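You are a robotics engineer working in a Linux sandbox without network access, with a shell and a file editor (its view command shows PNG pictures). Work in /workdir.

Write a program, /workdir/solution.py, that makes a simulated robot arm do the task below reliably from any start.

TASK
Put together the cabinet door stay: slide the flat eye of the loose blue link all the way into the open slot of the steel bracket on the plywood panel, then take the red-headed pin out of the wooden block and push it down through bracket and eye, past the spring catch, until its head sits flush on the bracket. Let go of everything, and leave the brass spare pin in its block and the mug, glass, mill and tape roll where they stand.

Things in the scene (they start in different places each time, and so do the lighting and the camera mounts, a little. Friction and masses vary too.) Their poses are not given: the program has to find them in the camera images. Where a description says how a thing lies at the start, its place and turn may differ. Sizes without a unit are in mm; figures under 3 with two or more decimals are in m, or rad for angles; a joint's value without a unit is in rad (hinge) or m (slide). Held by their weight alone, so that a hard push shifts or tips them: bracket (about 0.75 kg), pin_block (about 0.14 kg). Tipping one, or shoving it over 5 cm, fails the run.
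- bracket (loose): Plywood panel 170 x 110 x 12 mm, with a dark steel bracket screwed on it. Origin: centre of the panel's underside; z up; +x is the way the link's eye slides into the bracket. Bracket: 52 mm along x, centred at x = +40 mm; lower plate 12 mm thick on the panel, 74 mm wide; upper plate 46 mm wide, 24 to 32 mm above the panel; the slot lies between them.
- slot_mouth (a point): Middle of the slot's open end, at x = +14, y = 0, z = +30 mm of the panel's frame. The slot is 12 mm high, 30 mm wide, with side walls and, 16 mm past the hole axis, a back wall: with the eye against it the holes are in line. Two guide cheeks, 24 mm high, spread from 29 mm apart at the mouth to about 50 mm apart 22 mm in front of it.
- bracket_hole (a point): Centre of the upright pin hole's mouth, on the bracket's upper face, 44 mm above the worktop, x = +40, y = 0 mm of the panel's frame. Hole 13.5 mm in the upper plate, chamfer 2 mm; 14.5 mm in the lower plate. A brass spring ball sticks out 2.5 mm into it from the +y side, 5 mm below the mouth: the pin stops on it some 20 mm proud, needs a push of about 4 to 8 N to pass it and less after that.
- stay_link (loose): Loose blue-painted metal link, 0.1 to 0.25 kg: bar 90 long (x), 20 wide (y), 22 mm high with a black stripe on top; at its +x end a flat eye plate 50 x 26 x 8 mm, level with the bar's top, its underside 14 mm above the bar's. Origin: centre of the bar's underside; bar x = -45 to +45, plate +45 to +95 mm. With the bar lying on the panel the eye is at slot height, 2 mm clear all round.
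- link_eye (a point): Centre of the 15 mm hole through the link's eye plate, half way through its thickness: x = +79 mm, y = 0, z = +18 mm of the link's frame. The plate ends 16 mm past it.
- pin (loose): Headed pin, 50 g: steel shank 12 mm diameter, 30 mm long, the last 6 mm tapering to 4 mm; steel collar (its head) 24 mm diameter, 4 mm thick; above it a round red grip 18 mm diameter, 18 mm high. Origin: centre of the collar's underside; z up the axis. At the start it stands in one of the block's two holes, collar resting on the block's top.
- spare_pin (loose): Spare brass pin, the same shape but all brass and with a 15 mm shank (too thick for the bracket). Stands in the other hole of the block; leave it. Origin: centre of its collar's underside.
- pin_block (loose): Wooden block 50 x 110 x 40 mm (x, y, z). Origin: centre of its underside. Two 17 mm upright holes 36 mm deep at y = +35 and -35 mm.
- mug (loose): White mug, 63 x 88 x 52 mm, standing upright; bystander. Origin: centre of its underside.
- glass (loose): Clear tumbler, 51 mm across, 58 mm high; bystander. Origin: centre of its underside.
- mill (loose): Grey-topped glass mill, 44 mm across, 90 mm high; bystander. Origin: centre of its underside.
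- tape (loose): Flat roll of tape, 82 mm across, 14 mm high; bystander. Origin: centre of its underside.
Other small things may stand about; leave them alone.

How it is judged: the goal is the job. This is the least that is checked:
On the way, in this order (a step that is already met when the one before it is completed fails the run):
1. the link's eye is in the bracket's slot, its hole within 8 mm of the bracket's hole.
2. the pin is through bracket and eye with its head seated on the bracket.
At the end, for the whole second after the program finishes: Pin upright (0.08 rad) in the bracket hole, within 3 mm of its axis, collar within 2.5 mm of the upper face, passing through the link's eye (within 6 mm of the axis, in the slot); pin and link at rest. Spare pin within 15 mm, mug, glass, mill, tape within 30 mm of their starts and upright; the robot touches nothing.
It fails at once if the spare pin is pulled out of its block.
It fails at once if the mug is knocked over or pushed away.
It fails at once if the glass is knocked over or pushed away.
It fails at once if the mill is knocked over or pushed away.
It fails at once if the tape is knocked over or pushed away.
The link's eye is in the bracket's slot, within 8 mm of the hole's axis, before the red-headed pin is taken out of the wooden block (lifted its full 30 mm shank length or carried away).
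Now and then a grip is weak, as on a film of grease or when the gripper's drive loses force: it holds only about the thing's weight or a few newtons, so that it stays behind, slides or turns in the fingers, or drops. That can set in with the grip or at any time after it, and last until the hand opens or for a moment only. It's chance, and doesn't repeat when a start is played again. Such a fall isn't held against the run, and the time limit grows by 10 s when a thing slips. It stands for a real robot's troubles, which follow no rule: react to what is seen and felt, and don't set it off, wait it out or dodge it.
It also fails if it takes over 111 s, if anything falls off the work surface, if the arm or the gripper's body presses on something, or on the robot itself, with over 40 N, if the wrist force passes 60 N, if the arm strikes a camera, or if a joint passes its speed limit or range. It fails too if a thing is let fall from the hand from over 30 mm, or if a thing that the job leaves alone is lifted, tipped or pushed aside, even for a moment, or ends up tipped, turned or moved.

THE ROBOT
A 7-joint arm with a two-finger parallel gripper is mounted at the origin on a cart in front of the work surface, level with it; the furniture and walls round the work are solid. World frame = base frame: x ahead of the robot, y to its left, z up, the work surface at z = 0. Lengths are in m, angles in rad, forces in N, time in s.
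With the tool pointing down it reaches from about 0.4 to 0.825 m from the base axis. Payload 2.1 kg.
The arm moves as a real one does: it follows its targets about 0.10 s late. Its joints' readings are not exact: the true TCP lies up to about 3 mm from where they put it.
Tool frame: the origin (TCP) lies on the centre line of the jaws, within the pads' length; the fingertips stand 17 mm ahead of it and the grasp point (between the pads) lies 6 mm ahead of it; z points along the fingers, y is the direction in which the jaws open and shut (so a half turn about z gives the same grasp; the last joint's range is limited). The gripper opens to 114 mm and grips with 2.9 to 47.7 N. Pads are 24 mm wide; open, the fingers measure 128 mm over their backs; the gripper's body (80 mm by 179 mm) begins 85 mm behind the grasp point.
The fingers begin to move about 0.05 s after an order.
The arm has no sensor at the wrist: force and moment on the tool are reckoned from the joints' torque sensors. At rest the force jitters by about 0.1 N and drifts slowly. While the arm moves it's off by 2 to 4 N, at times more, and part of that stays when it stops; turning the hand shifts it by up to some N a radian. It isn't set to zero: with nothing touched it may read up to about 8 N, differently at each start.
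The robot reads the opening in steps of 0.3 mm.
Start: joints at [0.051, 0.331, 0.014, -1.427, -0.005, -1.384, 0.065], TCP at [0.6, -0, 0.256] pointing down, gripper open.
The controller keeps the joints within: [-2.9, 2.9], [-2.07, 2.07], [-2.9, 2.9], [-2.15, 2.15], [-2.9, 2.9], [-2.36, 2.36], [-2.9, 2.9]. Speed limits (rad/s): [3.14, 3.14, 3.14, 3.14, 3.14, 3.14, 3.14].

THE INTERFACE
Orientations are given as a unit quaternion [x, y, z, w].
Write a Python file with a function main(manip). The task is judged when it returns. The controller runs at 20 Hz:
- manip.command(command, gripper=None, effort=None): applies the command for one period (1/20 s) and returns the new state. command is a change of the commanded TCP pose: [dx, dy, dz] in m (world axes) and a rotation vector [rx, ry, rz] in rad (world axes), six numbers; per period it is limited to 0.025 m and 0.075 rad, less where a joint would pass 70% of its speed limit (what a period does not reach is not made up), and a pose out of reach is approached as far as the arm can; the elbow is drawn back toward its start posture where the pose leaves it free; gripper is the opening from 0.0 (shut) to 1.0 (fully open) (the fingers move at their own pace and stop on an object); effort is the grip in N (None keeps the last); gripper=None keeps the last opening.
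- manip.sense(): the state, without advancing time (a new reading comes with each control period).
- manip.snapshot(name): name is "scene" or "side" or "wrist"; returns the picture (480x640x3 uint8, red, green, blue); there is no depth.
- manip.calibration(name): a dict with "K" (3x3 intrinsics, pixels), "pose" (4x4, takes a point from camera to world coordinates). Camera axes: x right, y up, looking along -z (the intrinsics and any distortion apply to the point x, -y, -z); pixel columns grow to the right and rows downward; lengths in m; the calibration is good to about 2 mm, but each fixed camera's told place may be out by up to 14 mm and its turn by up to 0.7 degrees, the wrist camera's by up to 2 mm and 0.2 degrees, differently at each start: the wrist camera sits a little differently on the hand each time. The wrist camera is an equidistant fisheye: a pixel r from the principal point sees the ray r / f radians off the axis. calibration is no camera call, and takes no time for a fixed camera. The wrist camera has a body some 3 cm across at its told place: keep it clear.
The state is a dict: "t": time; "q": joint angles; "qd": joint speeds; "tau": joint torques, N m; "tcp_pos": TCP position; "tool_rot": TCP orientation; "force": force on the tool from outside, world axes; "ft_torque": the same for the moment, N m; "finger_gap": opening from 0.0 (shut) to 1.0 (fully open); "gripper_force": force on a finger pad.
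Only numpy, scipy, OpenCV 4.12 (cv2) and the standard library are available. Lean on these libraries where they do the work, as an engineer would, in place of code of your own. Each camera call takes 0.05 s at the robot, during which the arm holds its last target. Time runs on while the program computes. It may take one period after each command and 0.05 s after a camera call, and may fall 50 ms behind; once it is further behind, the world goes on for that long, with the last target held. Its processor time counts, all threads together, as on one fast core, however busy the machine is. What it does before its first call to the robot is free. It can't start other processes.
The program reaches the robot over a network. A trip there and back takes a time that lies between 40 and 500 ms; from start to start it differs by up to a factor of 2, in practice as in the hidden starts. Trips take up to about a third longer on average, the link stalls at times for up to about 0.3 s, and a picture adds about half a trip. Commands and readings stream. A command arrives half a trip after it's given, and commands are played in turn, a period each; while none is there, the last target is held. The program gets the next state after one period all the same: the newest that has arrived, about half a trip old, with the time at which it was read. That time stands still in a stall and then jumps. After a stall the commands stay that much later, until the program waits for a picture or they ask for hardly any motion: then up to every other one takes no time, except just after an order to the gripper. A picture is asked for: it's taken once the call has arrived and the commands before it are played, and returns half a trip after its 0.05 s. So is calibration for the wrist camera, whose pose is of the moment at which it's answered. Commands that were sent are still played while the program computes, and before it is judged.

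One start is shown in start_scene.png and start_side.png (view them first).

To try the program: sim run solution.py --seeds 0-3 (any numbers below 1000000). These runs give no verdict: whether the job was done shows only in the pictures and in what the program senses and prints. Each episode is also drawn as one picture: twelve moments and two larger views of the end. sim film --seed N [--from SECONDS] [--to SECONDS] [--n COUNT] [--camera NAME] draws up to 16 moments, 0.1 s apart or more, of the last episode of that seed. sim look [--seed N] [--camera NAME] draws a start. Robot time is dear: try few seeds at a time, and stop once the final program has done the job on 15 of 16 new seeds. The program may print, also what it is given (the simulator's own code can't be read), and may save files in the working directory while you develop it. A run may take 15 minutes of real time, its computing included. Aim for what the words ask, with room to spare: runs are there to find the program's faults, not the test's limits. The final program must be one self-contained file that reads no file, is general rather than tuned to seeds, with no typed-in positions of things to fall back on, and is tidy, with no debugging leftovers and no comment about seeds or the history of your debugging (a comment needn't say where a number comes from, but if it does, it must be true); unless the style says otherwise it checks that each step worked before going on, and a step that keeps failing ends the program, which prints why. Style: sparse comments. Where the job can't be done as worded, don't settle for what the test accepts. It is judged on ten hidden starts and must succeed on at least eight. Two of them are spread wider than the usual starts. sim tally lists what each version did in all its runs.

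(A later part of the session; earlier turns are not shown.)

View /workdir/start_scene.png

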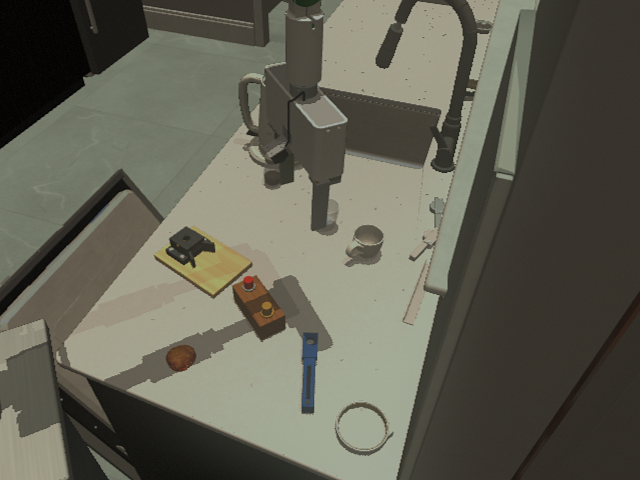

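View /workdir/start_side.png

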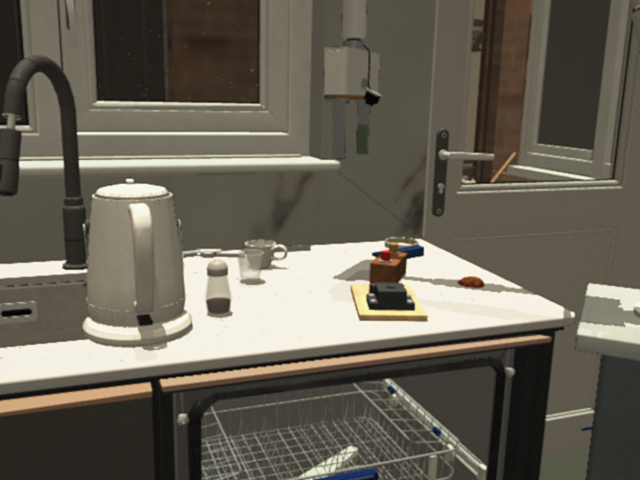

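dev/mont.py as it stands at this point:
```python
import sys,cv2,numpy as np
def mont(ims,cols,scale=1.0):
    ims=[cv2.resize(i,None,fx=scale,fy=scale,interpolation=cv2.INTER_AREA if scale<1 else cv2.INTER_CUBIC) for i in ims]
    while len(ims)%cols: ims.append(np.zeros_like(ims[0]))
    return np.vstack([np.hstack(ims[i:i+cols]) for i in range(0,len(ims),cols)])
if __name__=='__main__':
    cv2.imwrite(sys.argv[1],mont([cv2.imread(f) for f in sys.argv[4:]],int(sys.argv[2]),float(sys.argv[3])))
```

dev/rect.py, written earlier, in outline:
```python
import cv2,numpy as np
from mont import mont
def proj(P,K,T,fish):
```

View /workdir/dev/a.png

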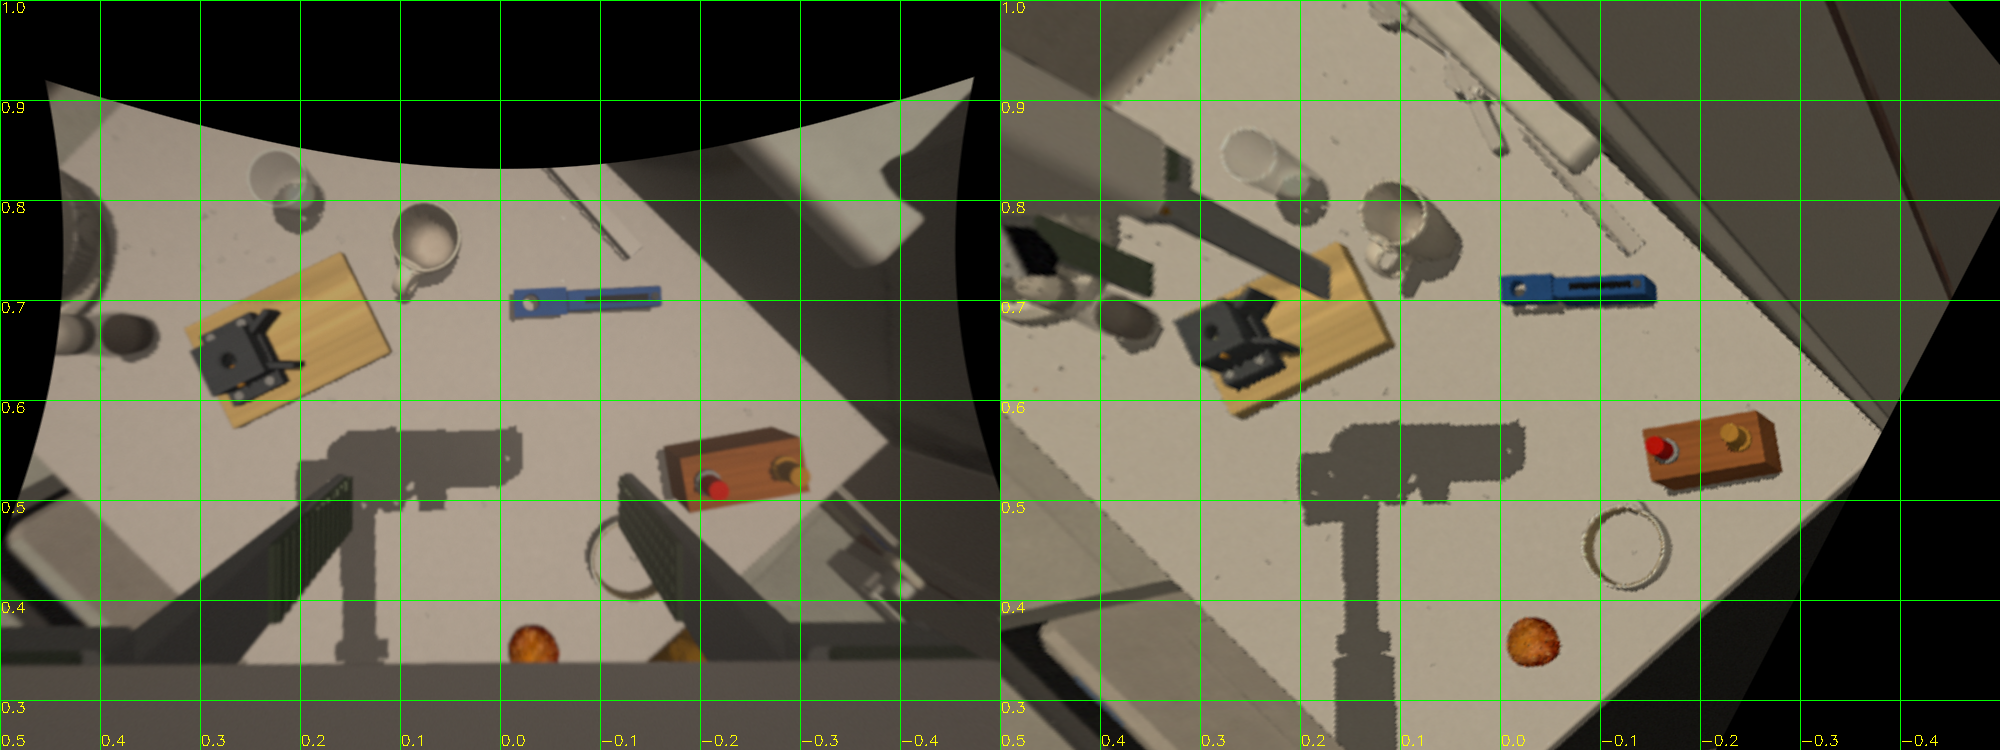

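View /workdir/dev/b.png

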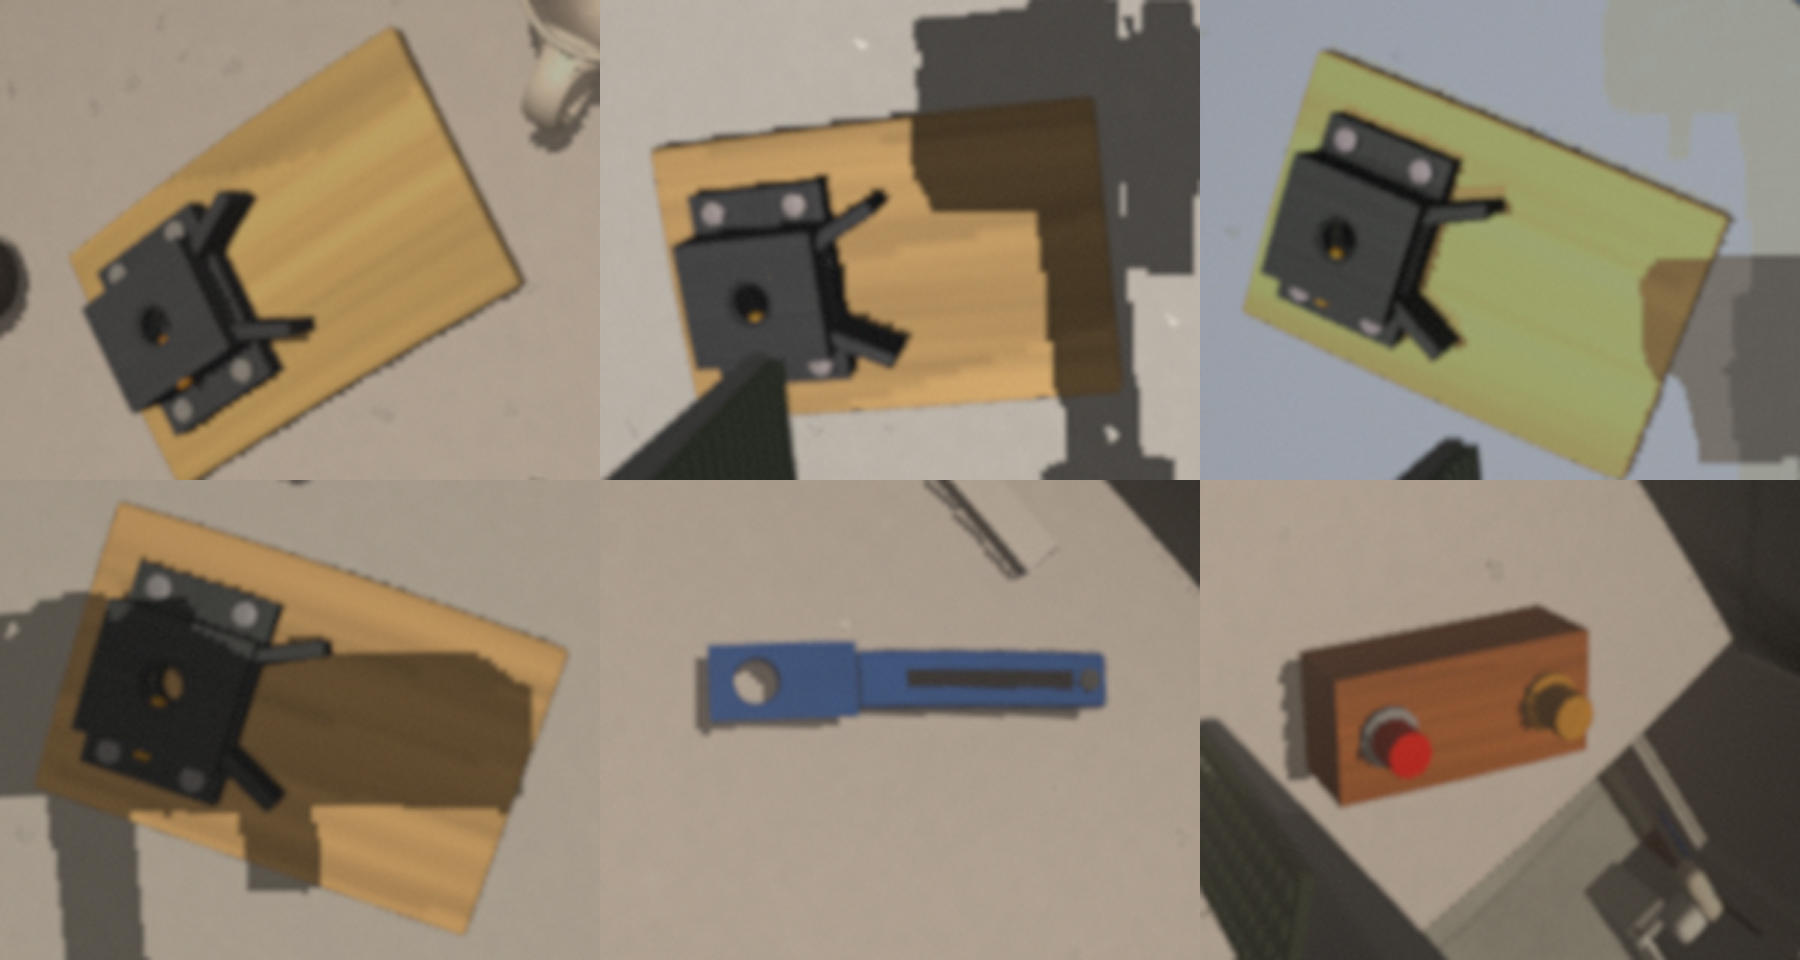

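```bash
cd /workdir; for s in $(seq 14 70); do for c in scene wrist; do f=$(sim look --seed $s --camera $c | sed 's/picture: //'); mv $f dev/looks/${c}_$s.png; done; done; rm pics/look_*; ls dev/looks | wc -l
python3 dev/mont.py dev/a.png 8 0.38 $(for i in $(seq 14 69); do echo dev/looks/scene_$i.png; done)
```

View /workdir/dev/a.png

```text
140
```

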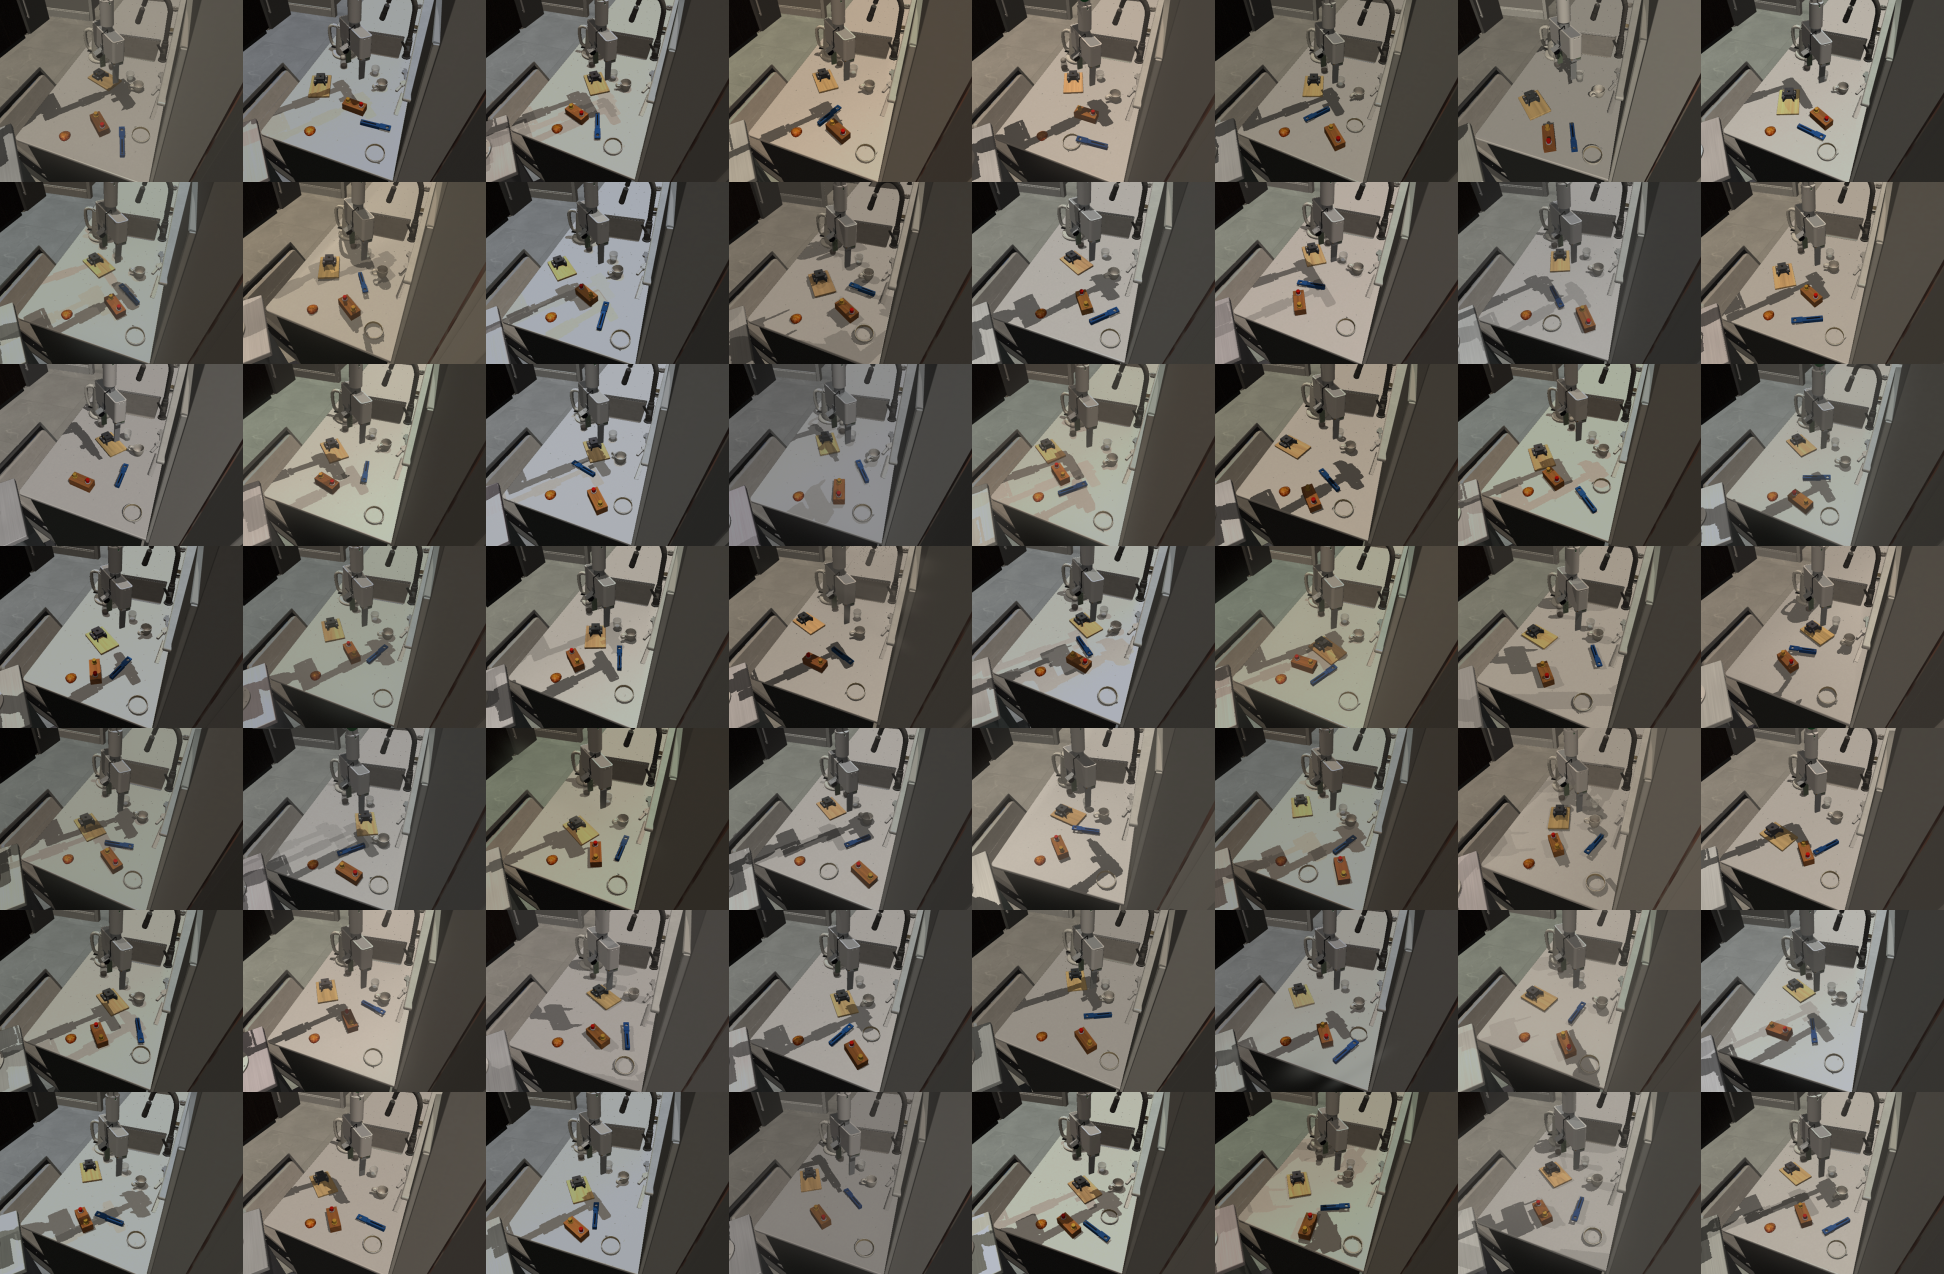

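```bash
cd /workdir/dev; cat > feat.py <<'E'
import cv2,numpy as np
from rect import *
def feats(im,K,T,fish):
    x,y=np.meshgrid(np.arange(.45,.75,.01),np.arange(-.15,.25,.01))
    uv=proj(np.dstack([x,y,x*0]),K,T,fish).reshape(-1,2).round().astype(int)
    px=im[uv[:,1].clip(0,479),uv[:,0].clip(0,639)].astype(float)
    l=px.min(1); w=np.median(px[l>=np.percentile(l,60)],0)
    f=cv2.GaussianBlur(im.astype(np.float32),(0,0),0.7)/w+0.05
    B,G,R=np.log(f).transpose(2,0,1)
    return w,B-R,G-B,R-G
out=[]
for s in (4,8,20,32,33,34,49,65,68,28,24):
    row=[]
    for n,K,T,fish in (('scene',Ks,Ts,0),('wrist',Kw,Tw,1)):
        im=cv2.imread(f'looks/{n}_{s}.png')
        w,b,y,r=feats(im,K,T,fish)
        print(s,n,w,np.sort(b.ravel())[-300].round(2),np.sort(r.ravel())[-20].round(2))
        c=np.dstack([b/0.8,y/0.8,r/1.6]).clip(0,1)*255
        if n=='scene': out+= [im[140:,60:513],c.astype(np.uint8)[140:,60:513]]
        else: out+=[im[:340,90:543],c.astype(np.uint8)[:340,90:543]]
cv2.imwrite('a.png',mont(out,8,0.55))
E
python3 feat.py
```

View /workdir/dev/a.png

```text
4 scene [168. 171. 166.] 0.63 1.27
4 wrist [170. 161. 155.] 0.88 1.43
8 scene [162. 182. 173.] 0.43 1.23
8 wrist [165. 174. 166.] 1.14 1.8
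20 scene [125. 135. 141.] 1.21 1.87
20 wrist [136. 145. 152.] 1.17 1.59
32 scene [181. 175. 172.] 1.14 1.84
32 wrist [185. 178. 175.] 1.21 0.79
33 scene [144. 143. 142.] 0.69 1.09
33 wrist [159. 156. 156.] 1.32 0.83
34 scene [162. 179. 177.] 0.53 1.12
34 wrist [152. 168. 161.] 1.15 1.98
49 scene [159. 165. 169.] 0.68 1.27
49 wrist [172. 178. 184.] 0.73 1.36
65 scene [122. 127. 131.] 0.59 1.0
65 wrist [144. 151. 155.] 1.23 2.04
68 scene [156. 164. 170.] 0.66 1.04
68 wrist [150. 155. 161.] 0.89 1.48
28 scene [158. 162. 164.] 0.44 1.17
28 wrist [166. 166. 168.] 1.26 2.1
24 scene [180. 172. 167.] 1.13 1.86
24 wrist [165. 155. 152.] 1.19 1.98
```

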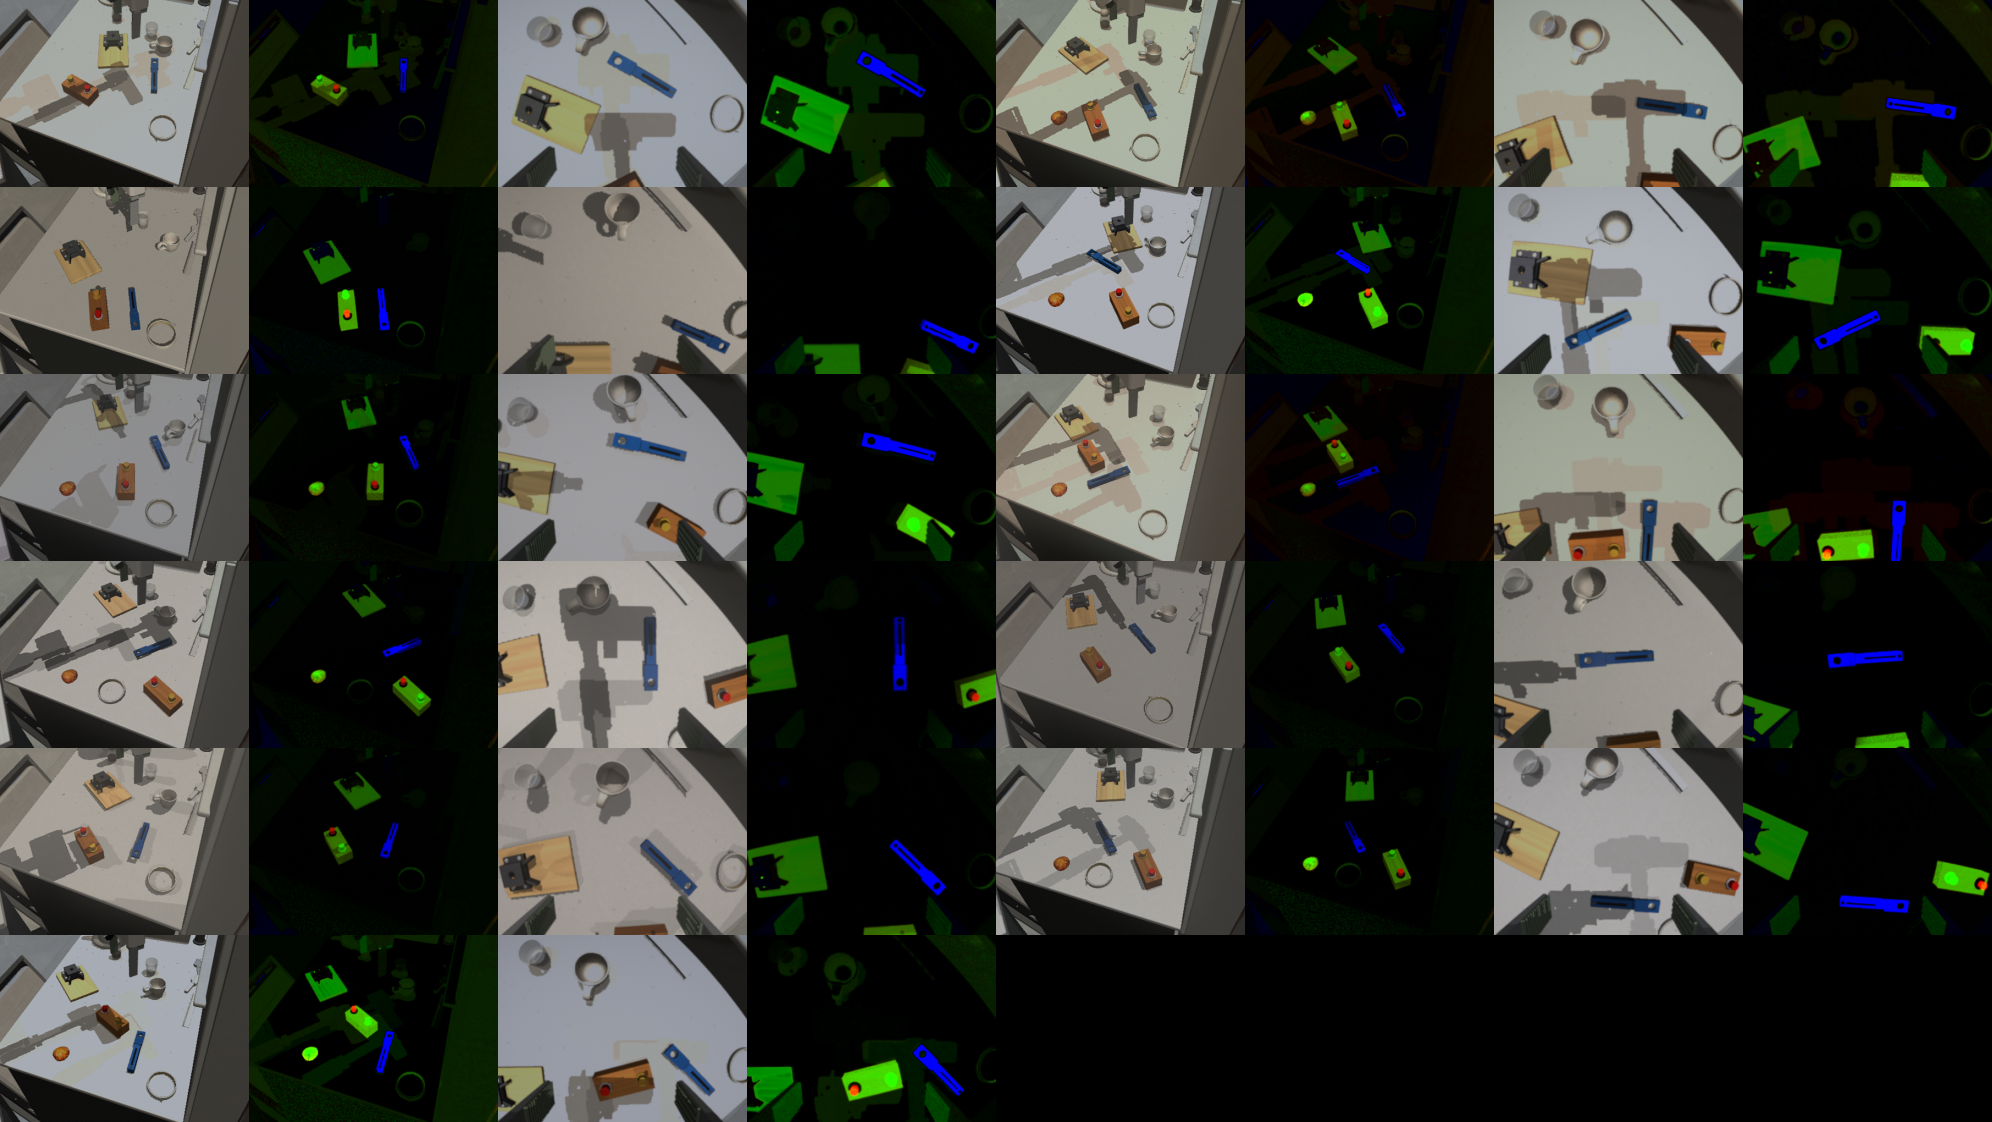

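```bash
cd /workdir/dev; cat > p1_vision.py <<'E'
"""Assemble the cabinet door stay: link into the bracket's slot, then the red pin through both.

Things are found by colour and measured by fitting their outlines in wrist pictures.
A pose is a 4x4 matrix; the models are written in mm, everything else is in m.
"""
from collections import namedtuple

import cv2
import numpy as np
from scipy.optimize import least_squares
from scipy.spatial.transform import Rotation

cv2.setNumThreads(1)

MM = 1e-3
UP = np.array([0.0, 0.0, 1.0])


class Failure(Exception):
    pass


# ---------------------------------------------------------------- poses

def pose(position=(0, 0, 0), rotvec=(0, 0, 0)):
    T = np.eye(4)
    T[:3, :3] = Rotation.from_rotvec(rotvec).as_matrix()
    T[:3, 3] = position
    return T


def shift(x=0.0, y=0.0, z=0.0):
    return pose((x, y, z))


def level(position, yaw):
    return pose(position, yaw * UP)


def downward(position, yaw):
    return level(position, yaw) @ pose(rotvec=(np.pi, 0, 0))


def yaw_of(T):
    return np.arctan2(T[1, 0], T[0, 0])


def tilt_of(T):
    return np.arccos(np.clip(T[2, 2], -1, 1))


def rotvec_of(T):
    return Rotation.from_matrix(T[:3, :3]).as_rotvec()


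def wrap(angle):
    return (angle + np.pi) % (2 * np.pi) - np.pi


def apply(T, points):
    return np.asarray(points) @ T[:3, :3].T + T[:3, 3]


def unit(v):
    return v / np.maximum(np.linalg.norm(v, axis=-1, keepdims=True), 1e-12)


inv = np.linalg.inv
norm = np.linalg.norm


# ---------------------------------------------------------------- models

# Where two surfaces meet, the later colour's picture channel shows the edge.
NOTHING, STEEL, DARK, WOOD, BLUE, RED, IGNORE = range(7)

Solid = namedtuple("Solid", "centre half colour is_round hole")
Fit = namedtuple("Fit", "pose support count")


def box(x, y, z, colour, hole=None):
    bounds = np.array([x, y, z]) * MM
    return Solid(bounds.mean(1), np.ptp(bounds, axis=1) / 2, colour, False, hole)


def cylinder(radius, z, colour):
    return box((-radius, radius), (-radius, radius), z, colour)._replace(is_round=True)


EYE = np.array([79, 0, 18]) * MM
HOLE = np.array([40, 0, 44]) * MM
PANEL_TOP = 12 * MM
BLOCK_TOP = 40 * MM

LINK = [box((-45, 45), (-10, 10), (0, 22), BLUE),
        box((45, 95), (-13, 13), (14, 22), BLUE, hole=(EYE, 7.5 * MM)),
        box((-43, 27), (-4, 4), (22, 22.4), IGNORE)]
PANEL = [box((-85, 85), (-55, 55), (0, 12), WOOD),
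         box((14, 66), (-37, 37), (12, 24), DARK),
         box((14, 66), (-23, 23), (24, 44), DARK),
         box((-11, 14), (14, 32), (12, 37), IGNORE),
         box((-11, 14), (-32, -14), (12, 37), IGNORE)]
PIN = [cylinder(9, (4, 22), RED), cylinder(12, (0, 4), STEEL), cylinder(6, (-24, 0), STEEL)]
BLOCK = [box((-25, 25), (-55, 55), (0, 40), WOOD),
         box((-13, 13), (22, 48), (40, 63), IGNORE),
         box((-13, 13), (-48, -22), (40, 63), IGNORE)]


def hand_model(gap):
    inner = gap / MM / 2 - 0.5
    parts = [box((-30, 30), (-95, 95), (-150, -100), IGNORE)]
    for side in (1, -1):
        parts += [box((-13, 13), (side * inner, side * (inner + 10)), (-100, 18), IGNORE),
                  box((-15, 15), (side * inner, side * (inner + 20)), (-100, -20), IGNORE)]
    return parts


def hit_distance(solid, eye, rays):
    origin = eye - solid.centre
    rays = np.where(np.abs(rays) < 1e-9, 1e-9, rays)
    a, b = (-solid.half - origin) / rays, (solid.half - origin) / rays
    near, far = np.minimum(a, b).max(1), np.maximum(a, b).min(1)

    def tube(axis, radius):
        offset, flat = (eye - axis)[:2], rays[:, :2]
        square = (flat ** 2).sum(1)
        middle = -(flat @ offset) / square
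        spread = np.sqrt(np.maximum(middle ** 2 - (offset @ offset - radius ** 2) / square, 0))
        return middle - spread, middle + spread

    if solid.is_round:
        enter, leave = tube(solid.centre, solid.half[0])
        near, far = np.maximum(near, enter), np.minimum(far, leave)
    if solid.hole:
        enter, leave = tube(*solid.hole)
        near = np.where((enter < near) & (near < leave), leave, near)
    return np.where((near < far) & (near > 0), near, np.inf)


def cast(bodies, eye, rays):
    """Distance and colour of the first surface along each ray; bodies are (model, pose) pairs."""
    distance, colour = np.full(len(rays), np.inf), np.full(len(rays), NOTHING)
    for model, T in bodies:
        local_eye, local_rays = apply(inv(T), eye), rays @ T[:3, :3]
        for solid in model:
            d = hit_distance(solid, local_eye, local_rays)
            colour[d < distance] = solid.colour
            distance = np.minimum(d, distance)
    return distance, colour


def edge_samples(model, eye):
    """Points and tangents along every edge of a model, seen from eye in its own frame."""
    points, tangents = [], []

    def line(centre, half):
        count = int(np.clip(norm(half) / MM, 3, 24))
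        points.append(centre + np.outer(np.linspace(-0.85, 0.85, count), half))
        tangents.append(np.tile(unit(half), (count, 1)))

    def circle(centre, radius):
        angle = np.linspace(0, 2 * np.pi, 36, endpoint=False)
        radial = np.column_stack([np.cos(angle), np.sin(angle), 0 * angle])
        points.append(centre + radius * radial)
        tangents.append(np.cross(UP, radial))

    for solid in model:
        if solid.colour == IGNORE:
            continue
        axes = np.diag(solid.half)
        for side in (1, -1):
            if solid.is_round:
                circle(solid.centre + side * axes[2], solid.half[0])
                line(solid.centre + side * solid.half[0] * unit(np.cross(UP, eye)), axes[2])
                continue
            for k in range(3):
                for other in (1, -1):
                    line(solid.centre + side * axes[k - 1] + other * axes[k - 2], axes[k])
            if solid.hole:
                circle(solid.hole[0] + side * axes[2], solid.hole[1])
    return np.vstack(points), np.vstack(tangents)


# ---------------------------------------------------------------- vision

WORKSPACE = np.array([[0.28, -0.46], [0.90, 0.48]])
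THRESHOLD = {WOOD: 0.27, BLUE: 0.25, RED: 0.6}
FREE_FLAT, FREE_UPRIGHT, FREE_ALL = (0, 1, 5), (0, 1, 2, 5), (0, 1, 2, 3, 4, 5)


def sample(channel, pixels):
    return cv2.remap(channel, pixels.astype(np.float32), None, cv2.INTER_LINEAR,
                     borderMode=cv2.BORDER_REPLICATE)


class View:
    """A calibrated picture; hand and gap are given for the wrist camera only."""

    def __init__(self, image, K, camera, hand=None, gap=None):
        self.K, self.camera, self.eye, self.hand = K, camera, camera[:3, 3], hand
        self.occluders = [] if hand is None else [(hand_model(gap), hand)]
        smooth = cv2.GaussianBlur(image.astype(np.float32), (0, 0), 0.7)
        self.rgb = smooth / self.worktop_colour(smooth)
        r, g, b = cv2.split(cv2.log(self.rgb + np.float32(0.05)))
        self.channel = {DARK: -0.3 * (r + g + b),
                        WOOD: np.minimum(g - b, 0.7 * (r - b)),
                        BLUE: np.minimum(b - r, 3 * (b - g)),
                        RED: (r - g) - 0.8 * np.maximum(g - b, 0)}

    def worktop_colour(self, image):
        points = self.plane_grid(WORKSPACE, 0.0, 0.015).reshape(-1, 3)
        pixels = self.project(points)
        colours = sample(image, pixels[self.sees(points)][None])[0]
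        brightness = colours.min(1)
        return np.median(colours[brightness >= np.percentile(brightness, 70)], axis=0)

    def project(self, points):
        c = (points - self.eye) @ self.camera[:3, :3] * (1, -1, -1)
        if self.hand is None:
            scale = 1 / c[..., 2]
        else:
            radius = np.hypot(c[..., 0], c[..., 1]) + 1e-12
            scale = np.arctan2(radius, c[..., 2]) / radius
        return c[..., :2] * scale[..., None] * np.diag(self.K)[:2] + self.K[:2, 2]

    def rays(self, pixels):
        xy = (pixels - self.K[:2, 2]) / np.diag(self.K)[:2]
        angle = norm(xy, axis=-1) + 1e-12
        depth = np.ones_like(angle) if self.hand is None else angle / np.tan(angle)
        return unit(np.column_stack([xy, depth]) * (1, -1, -1)) @ self.camera[:3, :3].T

    def on_plane(self, pixels, z):
        rays = self.rays(np.atleast_2d(pixels))
        return self.eye + rays * ((z - self.eye[2]) / rays[:, 2:])

    def in_frame(self, pixels):
        return ((pixels > 3) & (pixels < np.array(self.rgb.shape[1::-1]) - 4)).all(-1)

    def sees(self, points, others=()):
        distance, _ = cast([*self.occluders, *others], self.eye, unit(points - self.eye))
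        return self.in_frame(self.project(points)) & (distance > norm(points - self.eye, axis=1))

    @staticmethod
    def plane_grid(bounds, z, cell):
        x, y = np.meshgrid(*(np.arange(low, high, cell) for low, high in bounds.T))
        return np.dstack([x, y, np.full_like(x, z)])

    def evidence(self, colour, points, others=()):
        """Per point: +1 where the colour shows, -1 where it does not, 0 where hidden."""
        value = sample(self.channel[colour], self.project(points))
        seen = self.sees(points.reshape(-1, 3), others).reshape(value.shape)
        return np.clip(3 * (value / THRESHOLD[colour] - 1), -1, 1) * seen


def search(view, colour, pattern, z, cell, bounds, others=()):
    """Best level pose for a top-view pattern of weighted rectangles (mm), and its score."""
    grid = view.plane_grid(bounds, z, cell)
    reach = int(np.abs([rect[:4] for rect in pattern]).max() * MM * 1.2 / cell)
    evidence = np.pad(view.evidence(colour, grid, others).astype(np.float32), reach)
    template = np.zeros((2 * reach + 1,) * 2, np.float32)
    axis = np.arange(-reach, reach + 1) * cell / MM
    for x0, x1, y0, y1, weight in pattern:
        template[np.ix_((axis >= y0) & (axis <= y1), (axis >= x0) & (axis <= x1))] = weight

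    def match(degrees):
        turn = cv2.getRotationMatrix2D((reach, reach), -float(degrees), 1)
        scores = cv2.matchTemplate(evidence, cv2.warpAffine(template, turn, template.shape), cv2.TM_CCORR)
        _, best, _, (column, row) = cv2.minMaxLoc(scores)
        return best, degrees, row, column

    rough = max(match(degrees) for degrees in range(0, 360, 10))[1]
    best, degrees, row, column = max(match(rough + step) for step in range(-6, 7, 2))
    return level(grid[row, column] * (1, 1, 0), np.radians(degrees)), best / np.abs(template).sum()


def outline(view, model, T, others):
    """The model's visible edge points, their picture normals and the colour each normal points into."""
    points, tangents = edge_samples(model, apply(inv(T), view.eye))
    world = apply(T, points)
    pixels = view.project(world)
    along = unit(view.project(apply(T, points + 1e-4 * tangents)) - pixels)
    normals = along[:, ::-1] * (1, -1)
    probes = np.vstack([pixels + offset * normals for offset in (0, -0.6, 0.6, -2.5, 2.5)])
    distance, colour = cast([(model, T), *view.occluders, *others], view.eye, view.rays(probes))
    _, behind, ahead, far_behind, far_ahead = colour.reshape(5, -1)
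    colour = np.maximum(behind, ahead)
    keep = (view.in_frame(pixels) & (behind != ahead) & (colour != IGNORE)
            & (behind == far_behind) & (ahead == far_ahead)
            & (distance[:len(points)] > norm(world - view.eye, axis=1) - 2 * MM))
    normals[behind > ahead] *= -1
    return points[keep], normals[keep], colour[keep]


def find_edges(view, pixels, normals, colours, span):
    """Signed distance to the picture's edge along each normal, NaN where there is none."""
    steps = np.arange(-span - 3, span + 3.1, 0.5)
    lines = pixels[:, None] + steps[:, None] * normals[:, None]
    rgb = sample(view.rgb, lines)
    change = rgb[:, 4:] - rgb[:, :-4]
    rise = 1.5 * norm(change, axis=2)
    for colour in set(colours) - {STEEL}:
        value = sample(view.channel[colour], lines[colours == colour])
        rise[colours == colour] = value[:, 4:] - value[:, :-4]
    steps, rows = steps[2:-2], np.arange(len(pixels))
    peak = 4 + np.argmax((rise * (1 - 0.4 * np.abs(steps) / span))[:, 4:-4], axis=1)
    # A colour ratio puts the edge too far to the dark side, so centre it on the plain change of colour.
    window = peak[:, None] + np.arange(-4, 5)
    local = change[rows[:, None], window]
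    weight = np.maximum(np.einsum("nkc,nc->nk", local, unit(local[:, 4])), 0) ** 3 + 1e-12
    offset = (weight * steps[window]).sum(1) / weight.sum(1)
    return np.where(rise[rows, peak] > 0.07, offset, np.nan)


def fit(view, model, T, free, others=(), spans=(12, 6, 3, 3)):
    """Refine a pose against the picture; free lists the world axes (3 shifts, 3 turns) that may change."""
    units = np.array([MM] * 3 + [0.02] * 3)[list(free)]

    def moved(values):
        change = np.zeros(6)
        change[list(free)] = values * units
        result = pose(rotvec=change[3:]) @ T
        result[:3, 3] = T[:3, 3] + change[:3]
        return result

    for span in spans:
        points, normals, colours = outline(view, model, T, others)
        if len(points) < 12:
            return Fit(T, 0.0, len(points))
        pixels = view.project(apply(T, points))
        offsets = find_edges(view, pixels, normals, colours, span)
        found = np.isfinite(offsets)
        if found.sum() < 8:
            return Fit(T, 0.0, len(points))
        edges = (pixels + offsets[:, None] * normals)[found]

        def errors(values):
            gaps = ((view.project(apply(moved(values), points[found])) - edges) * normals[found]).sum(1)
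            return np.concatenate([gaps, 0.1 * values])

        solution = least_squares(errors, np.zeros(len(free)), loss="soft_l1" if span > 3 else "cauchy",
                                 f_scale=0.7, max_nfev=8)
        T = moved(solution.x)
    return Fit(T, (np.abs(solution.fun[:-len(free)]) < 1.2).sum() / len(points), len(points))


def around(point, reach):
    return np.asarray(point)[:2] + np.array([[-reach], [reach]])


def blobs(view, colour, z, least_area):
    """Patches of a colour over the workspace, largest first, as points on the plane at height z."""
    mask = (view.channel[colour] > THRESHOLD[colour]).astype(np.uint8)
    count, labels, stats, centres = cv2.connectedComponentsWithStats(mask)
    found = []
    for i in np.flatnonzero(stats[1:, cv2.CC_STAT_AREA] >= 12) + 1:
        centre = view.on_plane(centres[i], z)[0]
        area = stats[i, cv2.CC_STAT_AREA] * (norm(centre - view.eye) / view.K[0, 0]) ** 2
        if area > least_area and (centre[:2] > WORKSPACE[0]).all() and (centre[:2] < WORKSPACE[1]).all():
            found.append((area, centre))
    return [centre for _, centre in sorted(found, key=lambda item: -item[0])]


LINK_PATTERN = [(-78, 78, -22, 22, -0.4), (-70, 20, -10, 10, 1), (20, 70, -13, 13, 1),
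                (-60, 0, -3, 3, -1), (49, 59, -5, 5, -2)]
PANEL_PATTERN = [(-97, 97, -67, 67, -1), (-85, 85, -55, 55, 1), (12, 68, -34, 34, -1)]
BLOCK_PATTERN = [(-40, 40, -70, 70, -0.6), (-27, 27, -57, 57, 1)]


def search_link(view, floor=0.0):
    patches = blobs(view, BLUE, floor + 0.018, 3e-4)
    if not patches:
        return None, 0.0
    T, score = search(view, BLUE, LINK_PATTERN, floor + 0.018, 2 * MM, around(patches[0], 0.11))
    return T @ shift(x=-25 * MM, z=floor), score


def search_panel(view, near=None, others=()):
    bounds = WORKSPACE if near is None else around(near, 0.14)
    return search(view, WOOD, PANEL_PATTERN, PANEL_TOP, (5 if near is None else 3) * MM, bounds, others)
E
cat > dbg.py <<'E'
import cv2,numpy as np
def draw(S,view,img,items,sc=2):
    o=cv2.resize(img,None,fx=sc,fy=sc,interpolation=cv2.INTER_CUBIC)
    for model,T,others in items:
        p,n,c=S.outline(view,model,T,others)
        if len(p)==0: continue
        px=view.project(S.apply(T,p)); off=S.find_edges(view,px,n,c,3)
        for u,f in zip(px,off):
            col=(0,255,0) if abs(f)<1.2 else (255,0,255)
            cv2.circle(o,tuple((((u+.5)*sc-.5)*16).round().astype(int)),16,col,-1,cv2.LINE_AA,4)
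    if view.occluders:
        x,y=np.meshgrid(np.arange(0,640,2),np.arange(0,480,2))
        d,c=S.cast(view.occluders,view.eye,view.rays(np.column_stack([x.ravel(),y.ravel()]).astype(float)))
        m=cv2.resize(np.isfinite(d).reshape(x.shape).astype(np.uint8),o.shape[1::-1],interpolation=0)
        cv2.drawContours(o,cv2.findContours(m,cv2.RETR_LIST,1)[0],-1,(255,255,0),1)
    return o
E
cat > t1.py <<'E'
import time,cv2,numpy as np
import p1_vision as S
from rect import *
from dbg import draw
np.set_printoptions(precision=3,suppress=True,linewidth=150)
H=S.downward((0.5986,0.0023,0.2509),0)
out=[];res=[]
for s in range(1,71):
    iw=cv2.imread(f'looks/wrist_{s}.png')[...,::-1].copy(); isc=cv2.imread(f'looks/scene_{s}.png')[...,::-1].copy()
    t0=time.process_time()
    w=S.View(iw,Kw,Tw,H,0.114); v=S.View(isc,Ks,Ts); t1=time.process_time()
    L,sl=S.search_link(w); L2,sl2=S.search_link(v); t2=time.process_time()
    P,sp=S.search_panel(w); P2,sp2=S.search_panel(v); t3=time.process_time()
    fl=S.fit(w,S.LINK,L,S.FREE_UPRIGHT) if L is not None else S.Fit(np.eye(4),0,0); fp=S.fit(w,S.PANEL,P,S.FREE_UPRIGHT); t4=time.process_time()
    f=lambda T: np.r_[T[:3,3],S.yaw_of(T)]
    pin=S.blobs(v,S.RED,0.055,1e-4)
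    print(s,'L',f(fl.pose),'%.2f %.2f|sc %.2f dy %.2f'%(sl,fl.support,sl2,S.wrap(S.yaw_of(L2)-S.yaw_of(fl.pose))),'P',f(fp.pose),'%.2f %.2f|sc %.2f dy %.2f'%(sp,fp.support,sp2,S.wrap(S.yaw_of(P2)-S.yaw_of(fp.pose))),len(pin),pin[0][:2] if pin else None,'wall %.3f'%(fl.pose[:2,3]@[.71,-.70]))
    if s in(1,3,4,10,32,24): out.append(draw(S,w,iw,[(S.LINK,fl.pose,()),(S.PANEL,fp.pose,())])[...,::-1])
print(t1-t0,t2-t1,t3-t2,t4-t3)
cv2.imwrite('a.png',mont(out[:4],2,0.8))
E
OMP_NUM_THREADS=1 python3 t1.py
```

View /workdir/dev/a.png

```text
Traceback (most recent call last):
  File "/workdir/dev/t1.py", line 11, in <module>
    w=S.View(iw,Kw,Tw,H,0.114); v=S.View(isc,Ks,Ts); t1=time.process_time()
  File "/workdir/dev/p1_vision.py", line 203, in __init__
    self.rgb = smooth / self.worktop_colour(smooth)
                        ~~~~~~~~~~~~~~~~~~~^^^^^^^^
  File "/workdir/dev/p1_vision.py", line 213, in worktop_colour
    colours = sample(image, pixels[self.sees(points)][None])[0]
                                   ~~~~~~~~~^^^^^^^^
  File "/workdir/dev/p1_vision.py", line 241, in sees
    return self.in_frame(self.project(points)) & (distance > norm(points - self.eye, axis=1))
           ~~~~~~~~~~~~~^^^^^^^^^^^^^^^^^^^^^^
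  File "/workdir/dev/p1_vision.py", line 237, in in_frame
    return ((pixels > 3) & (pixels < np.array(self.rgb.shape[1::-1]) - 4)).all(-1)
                                              ^^^^^^^^
AttributeError: 'View' object has no attribute 'rgb'
```

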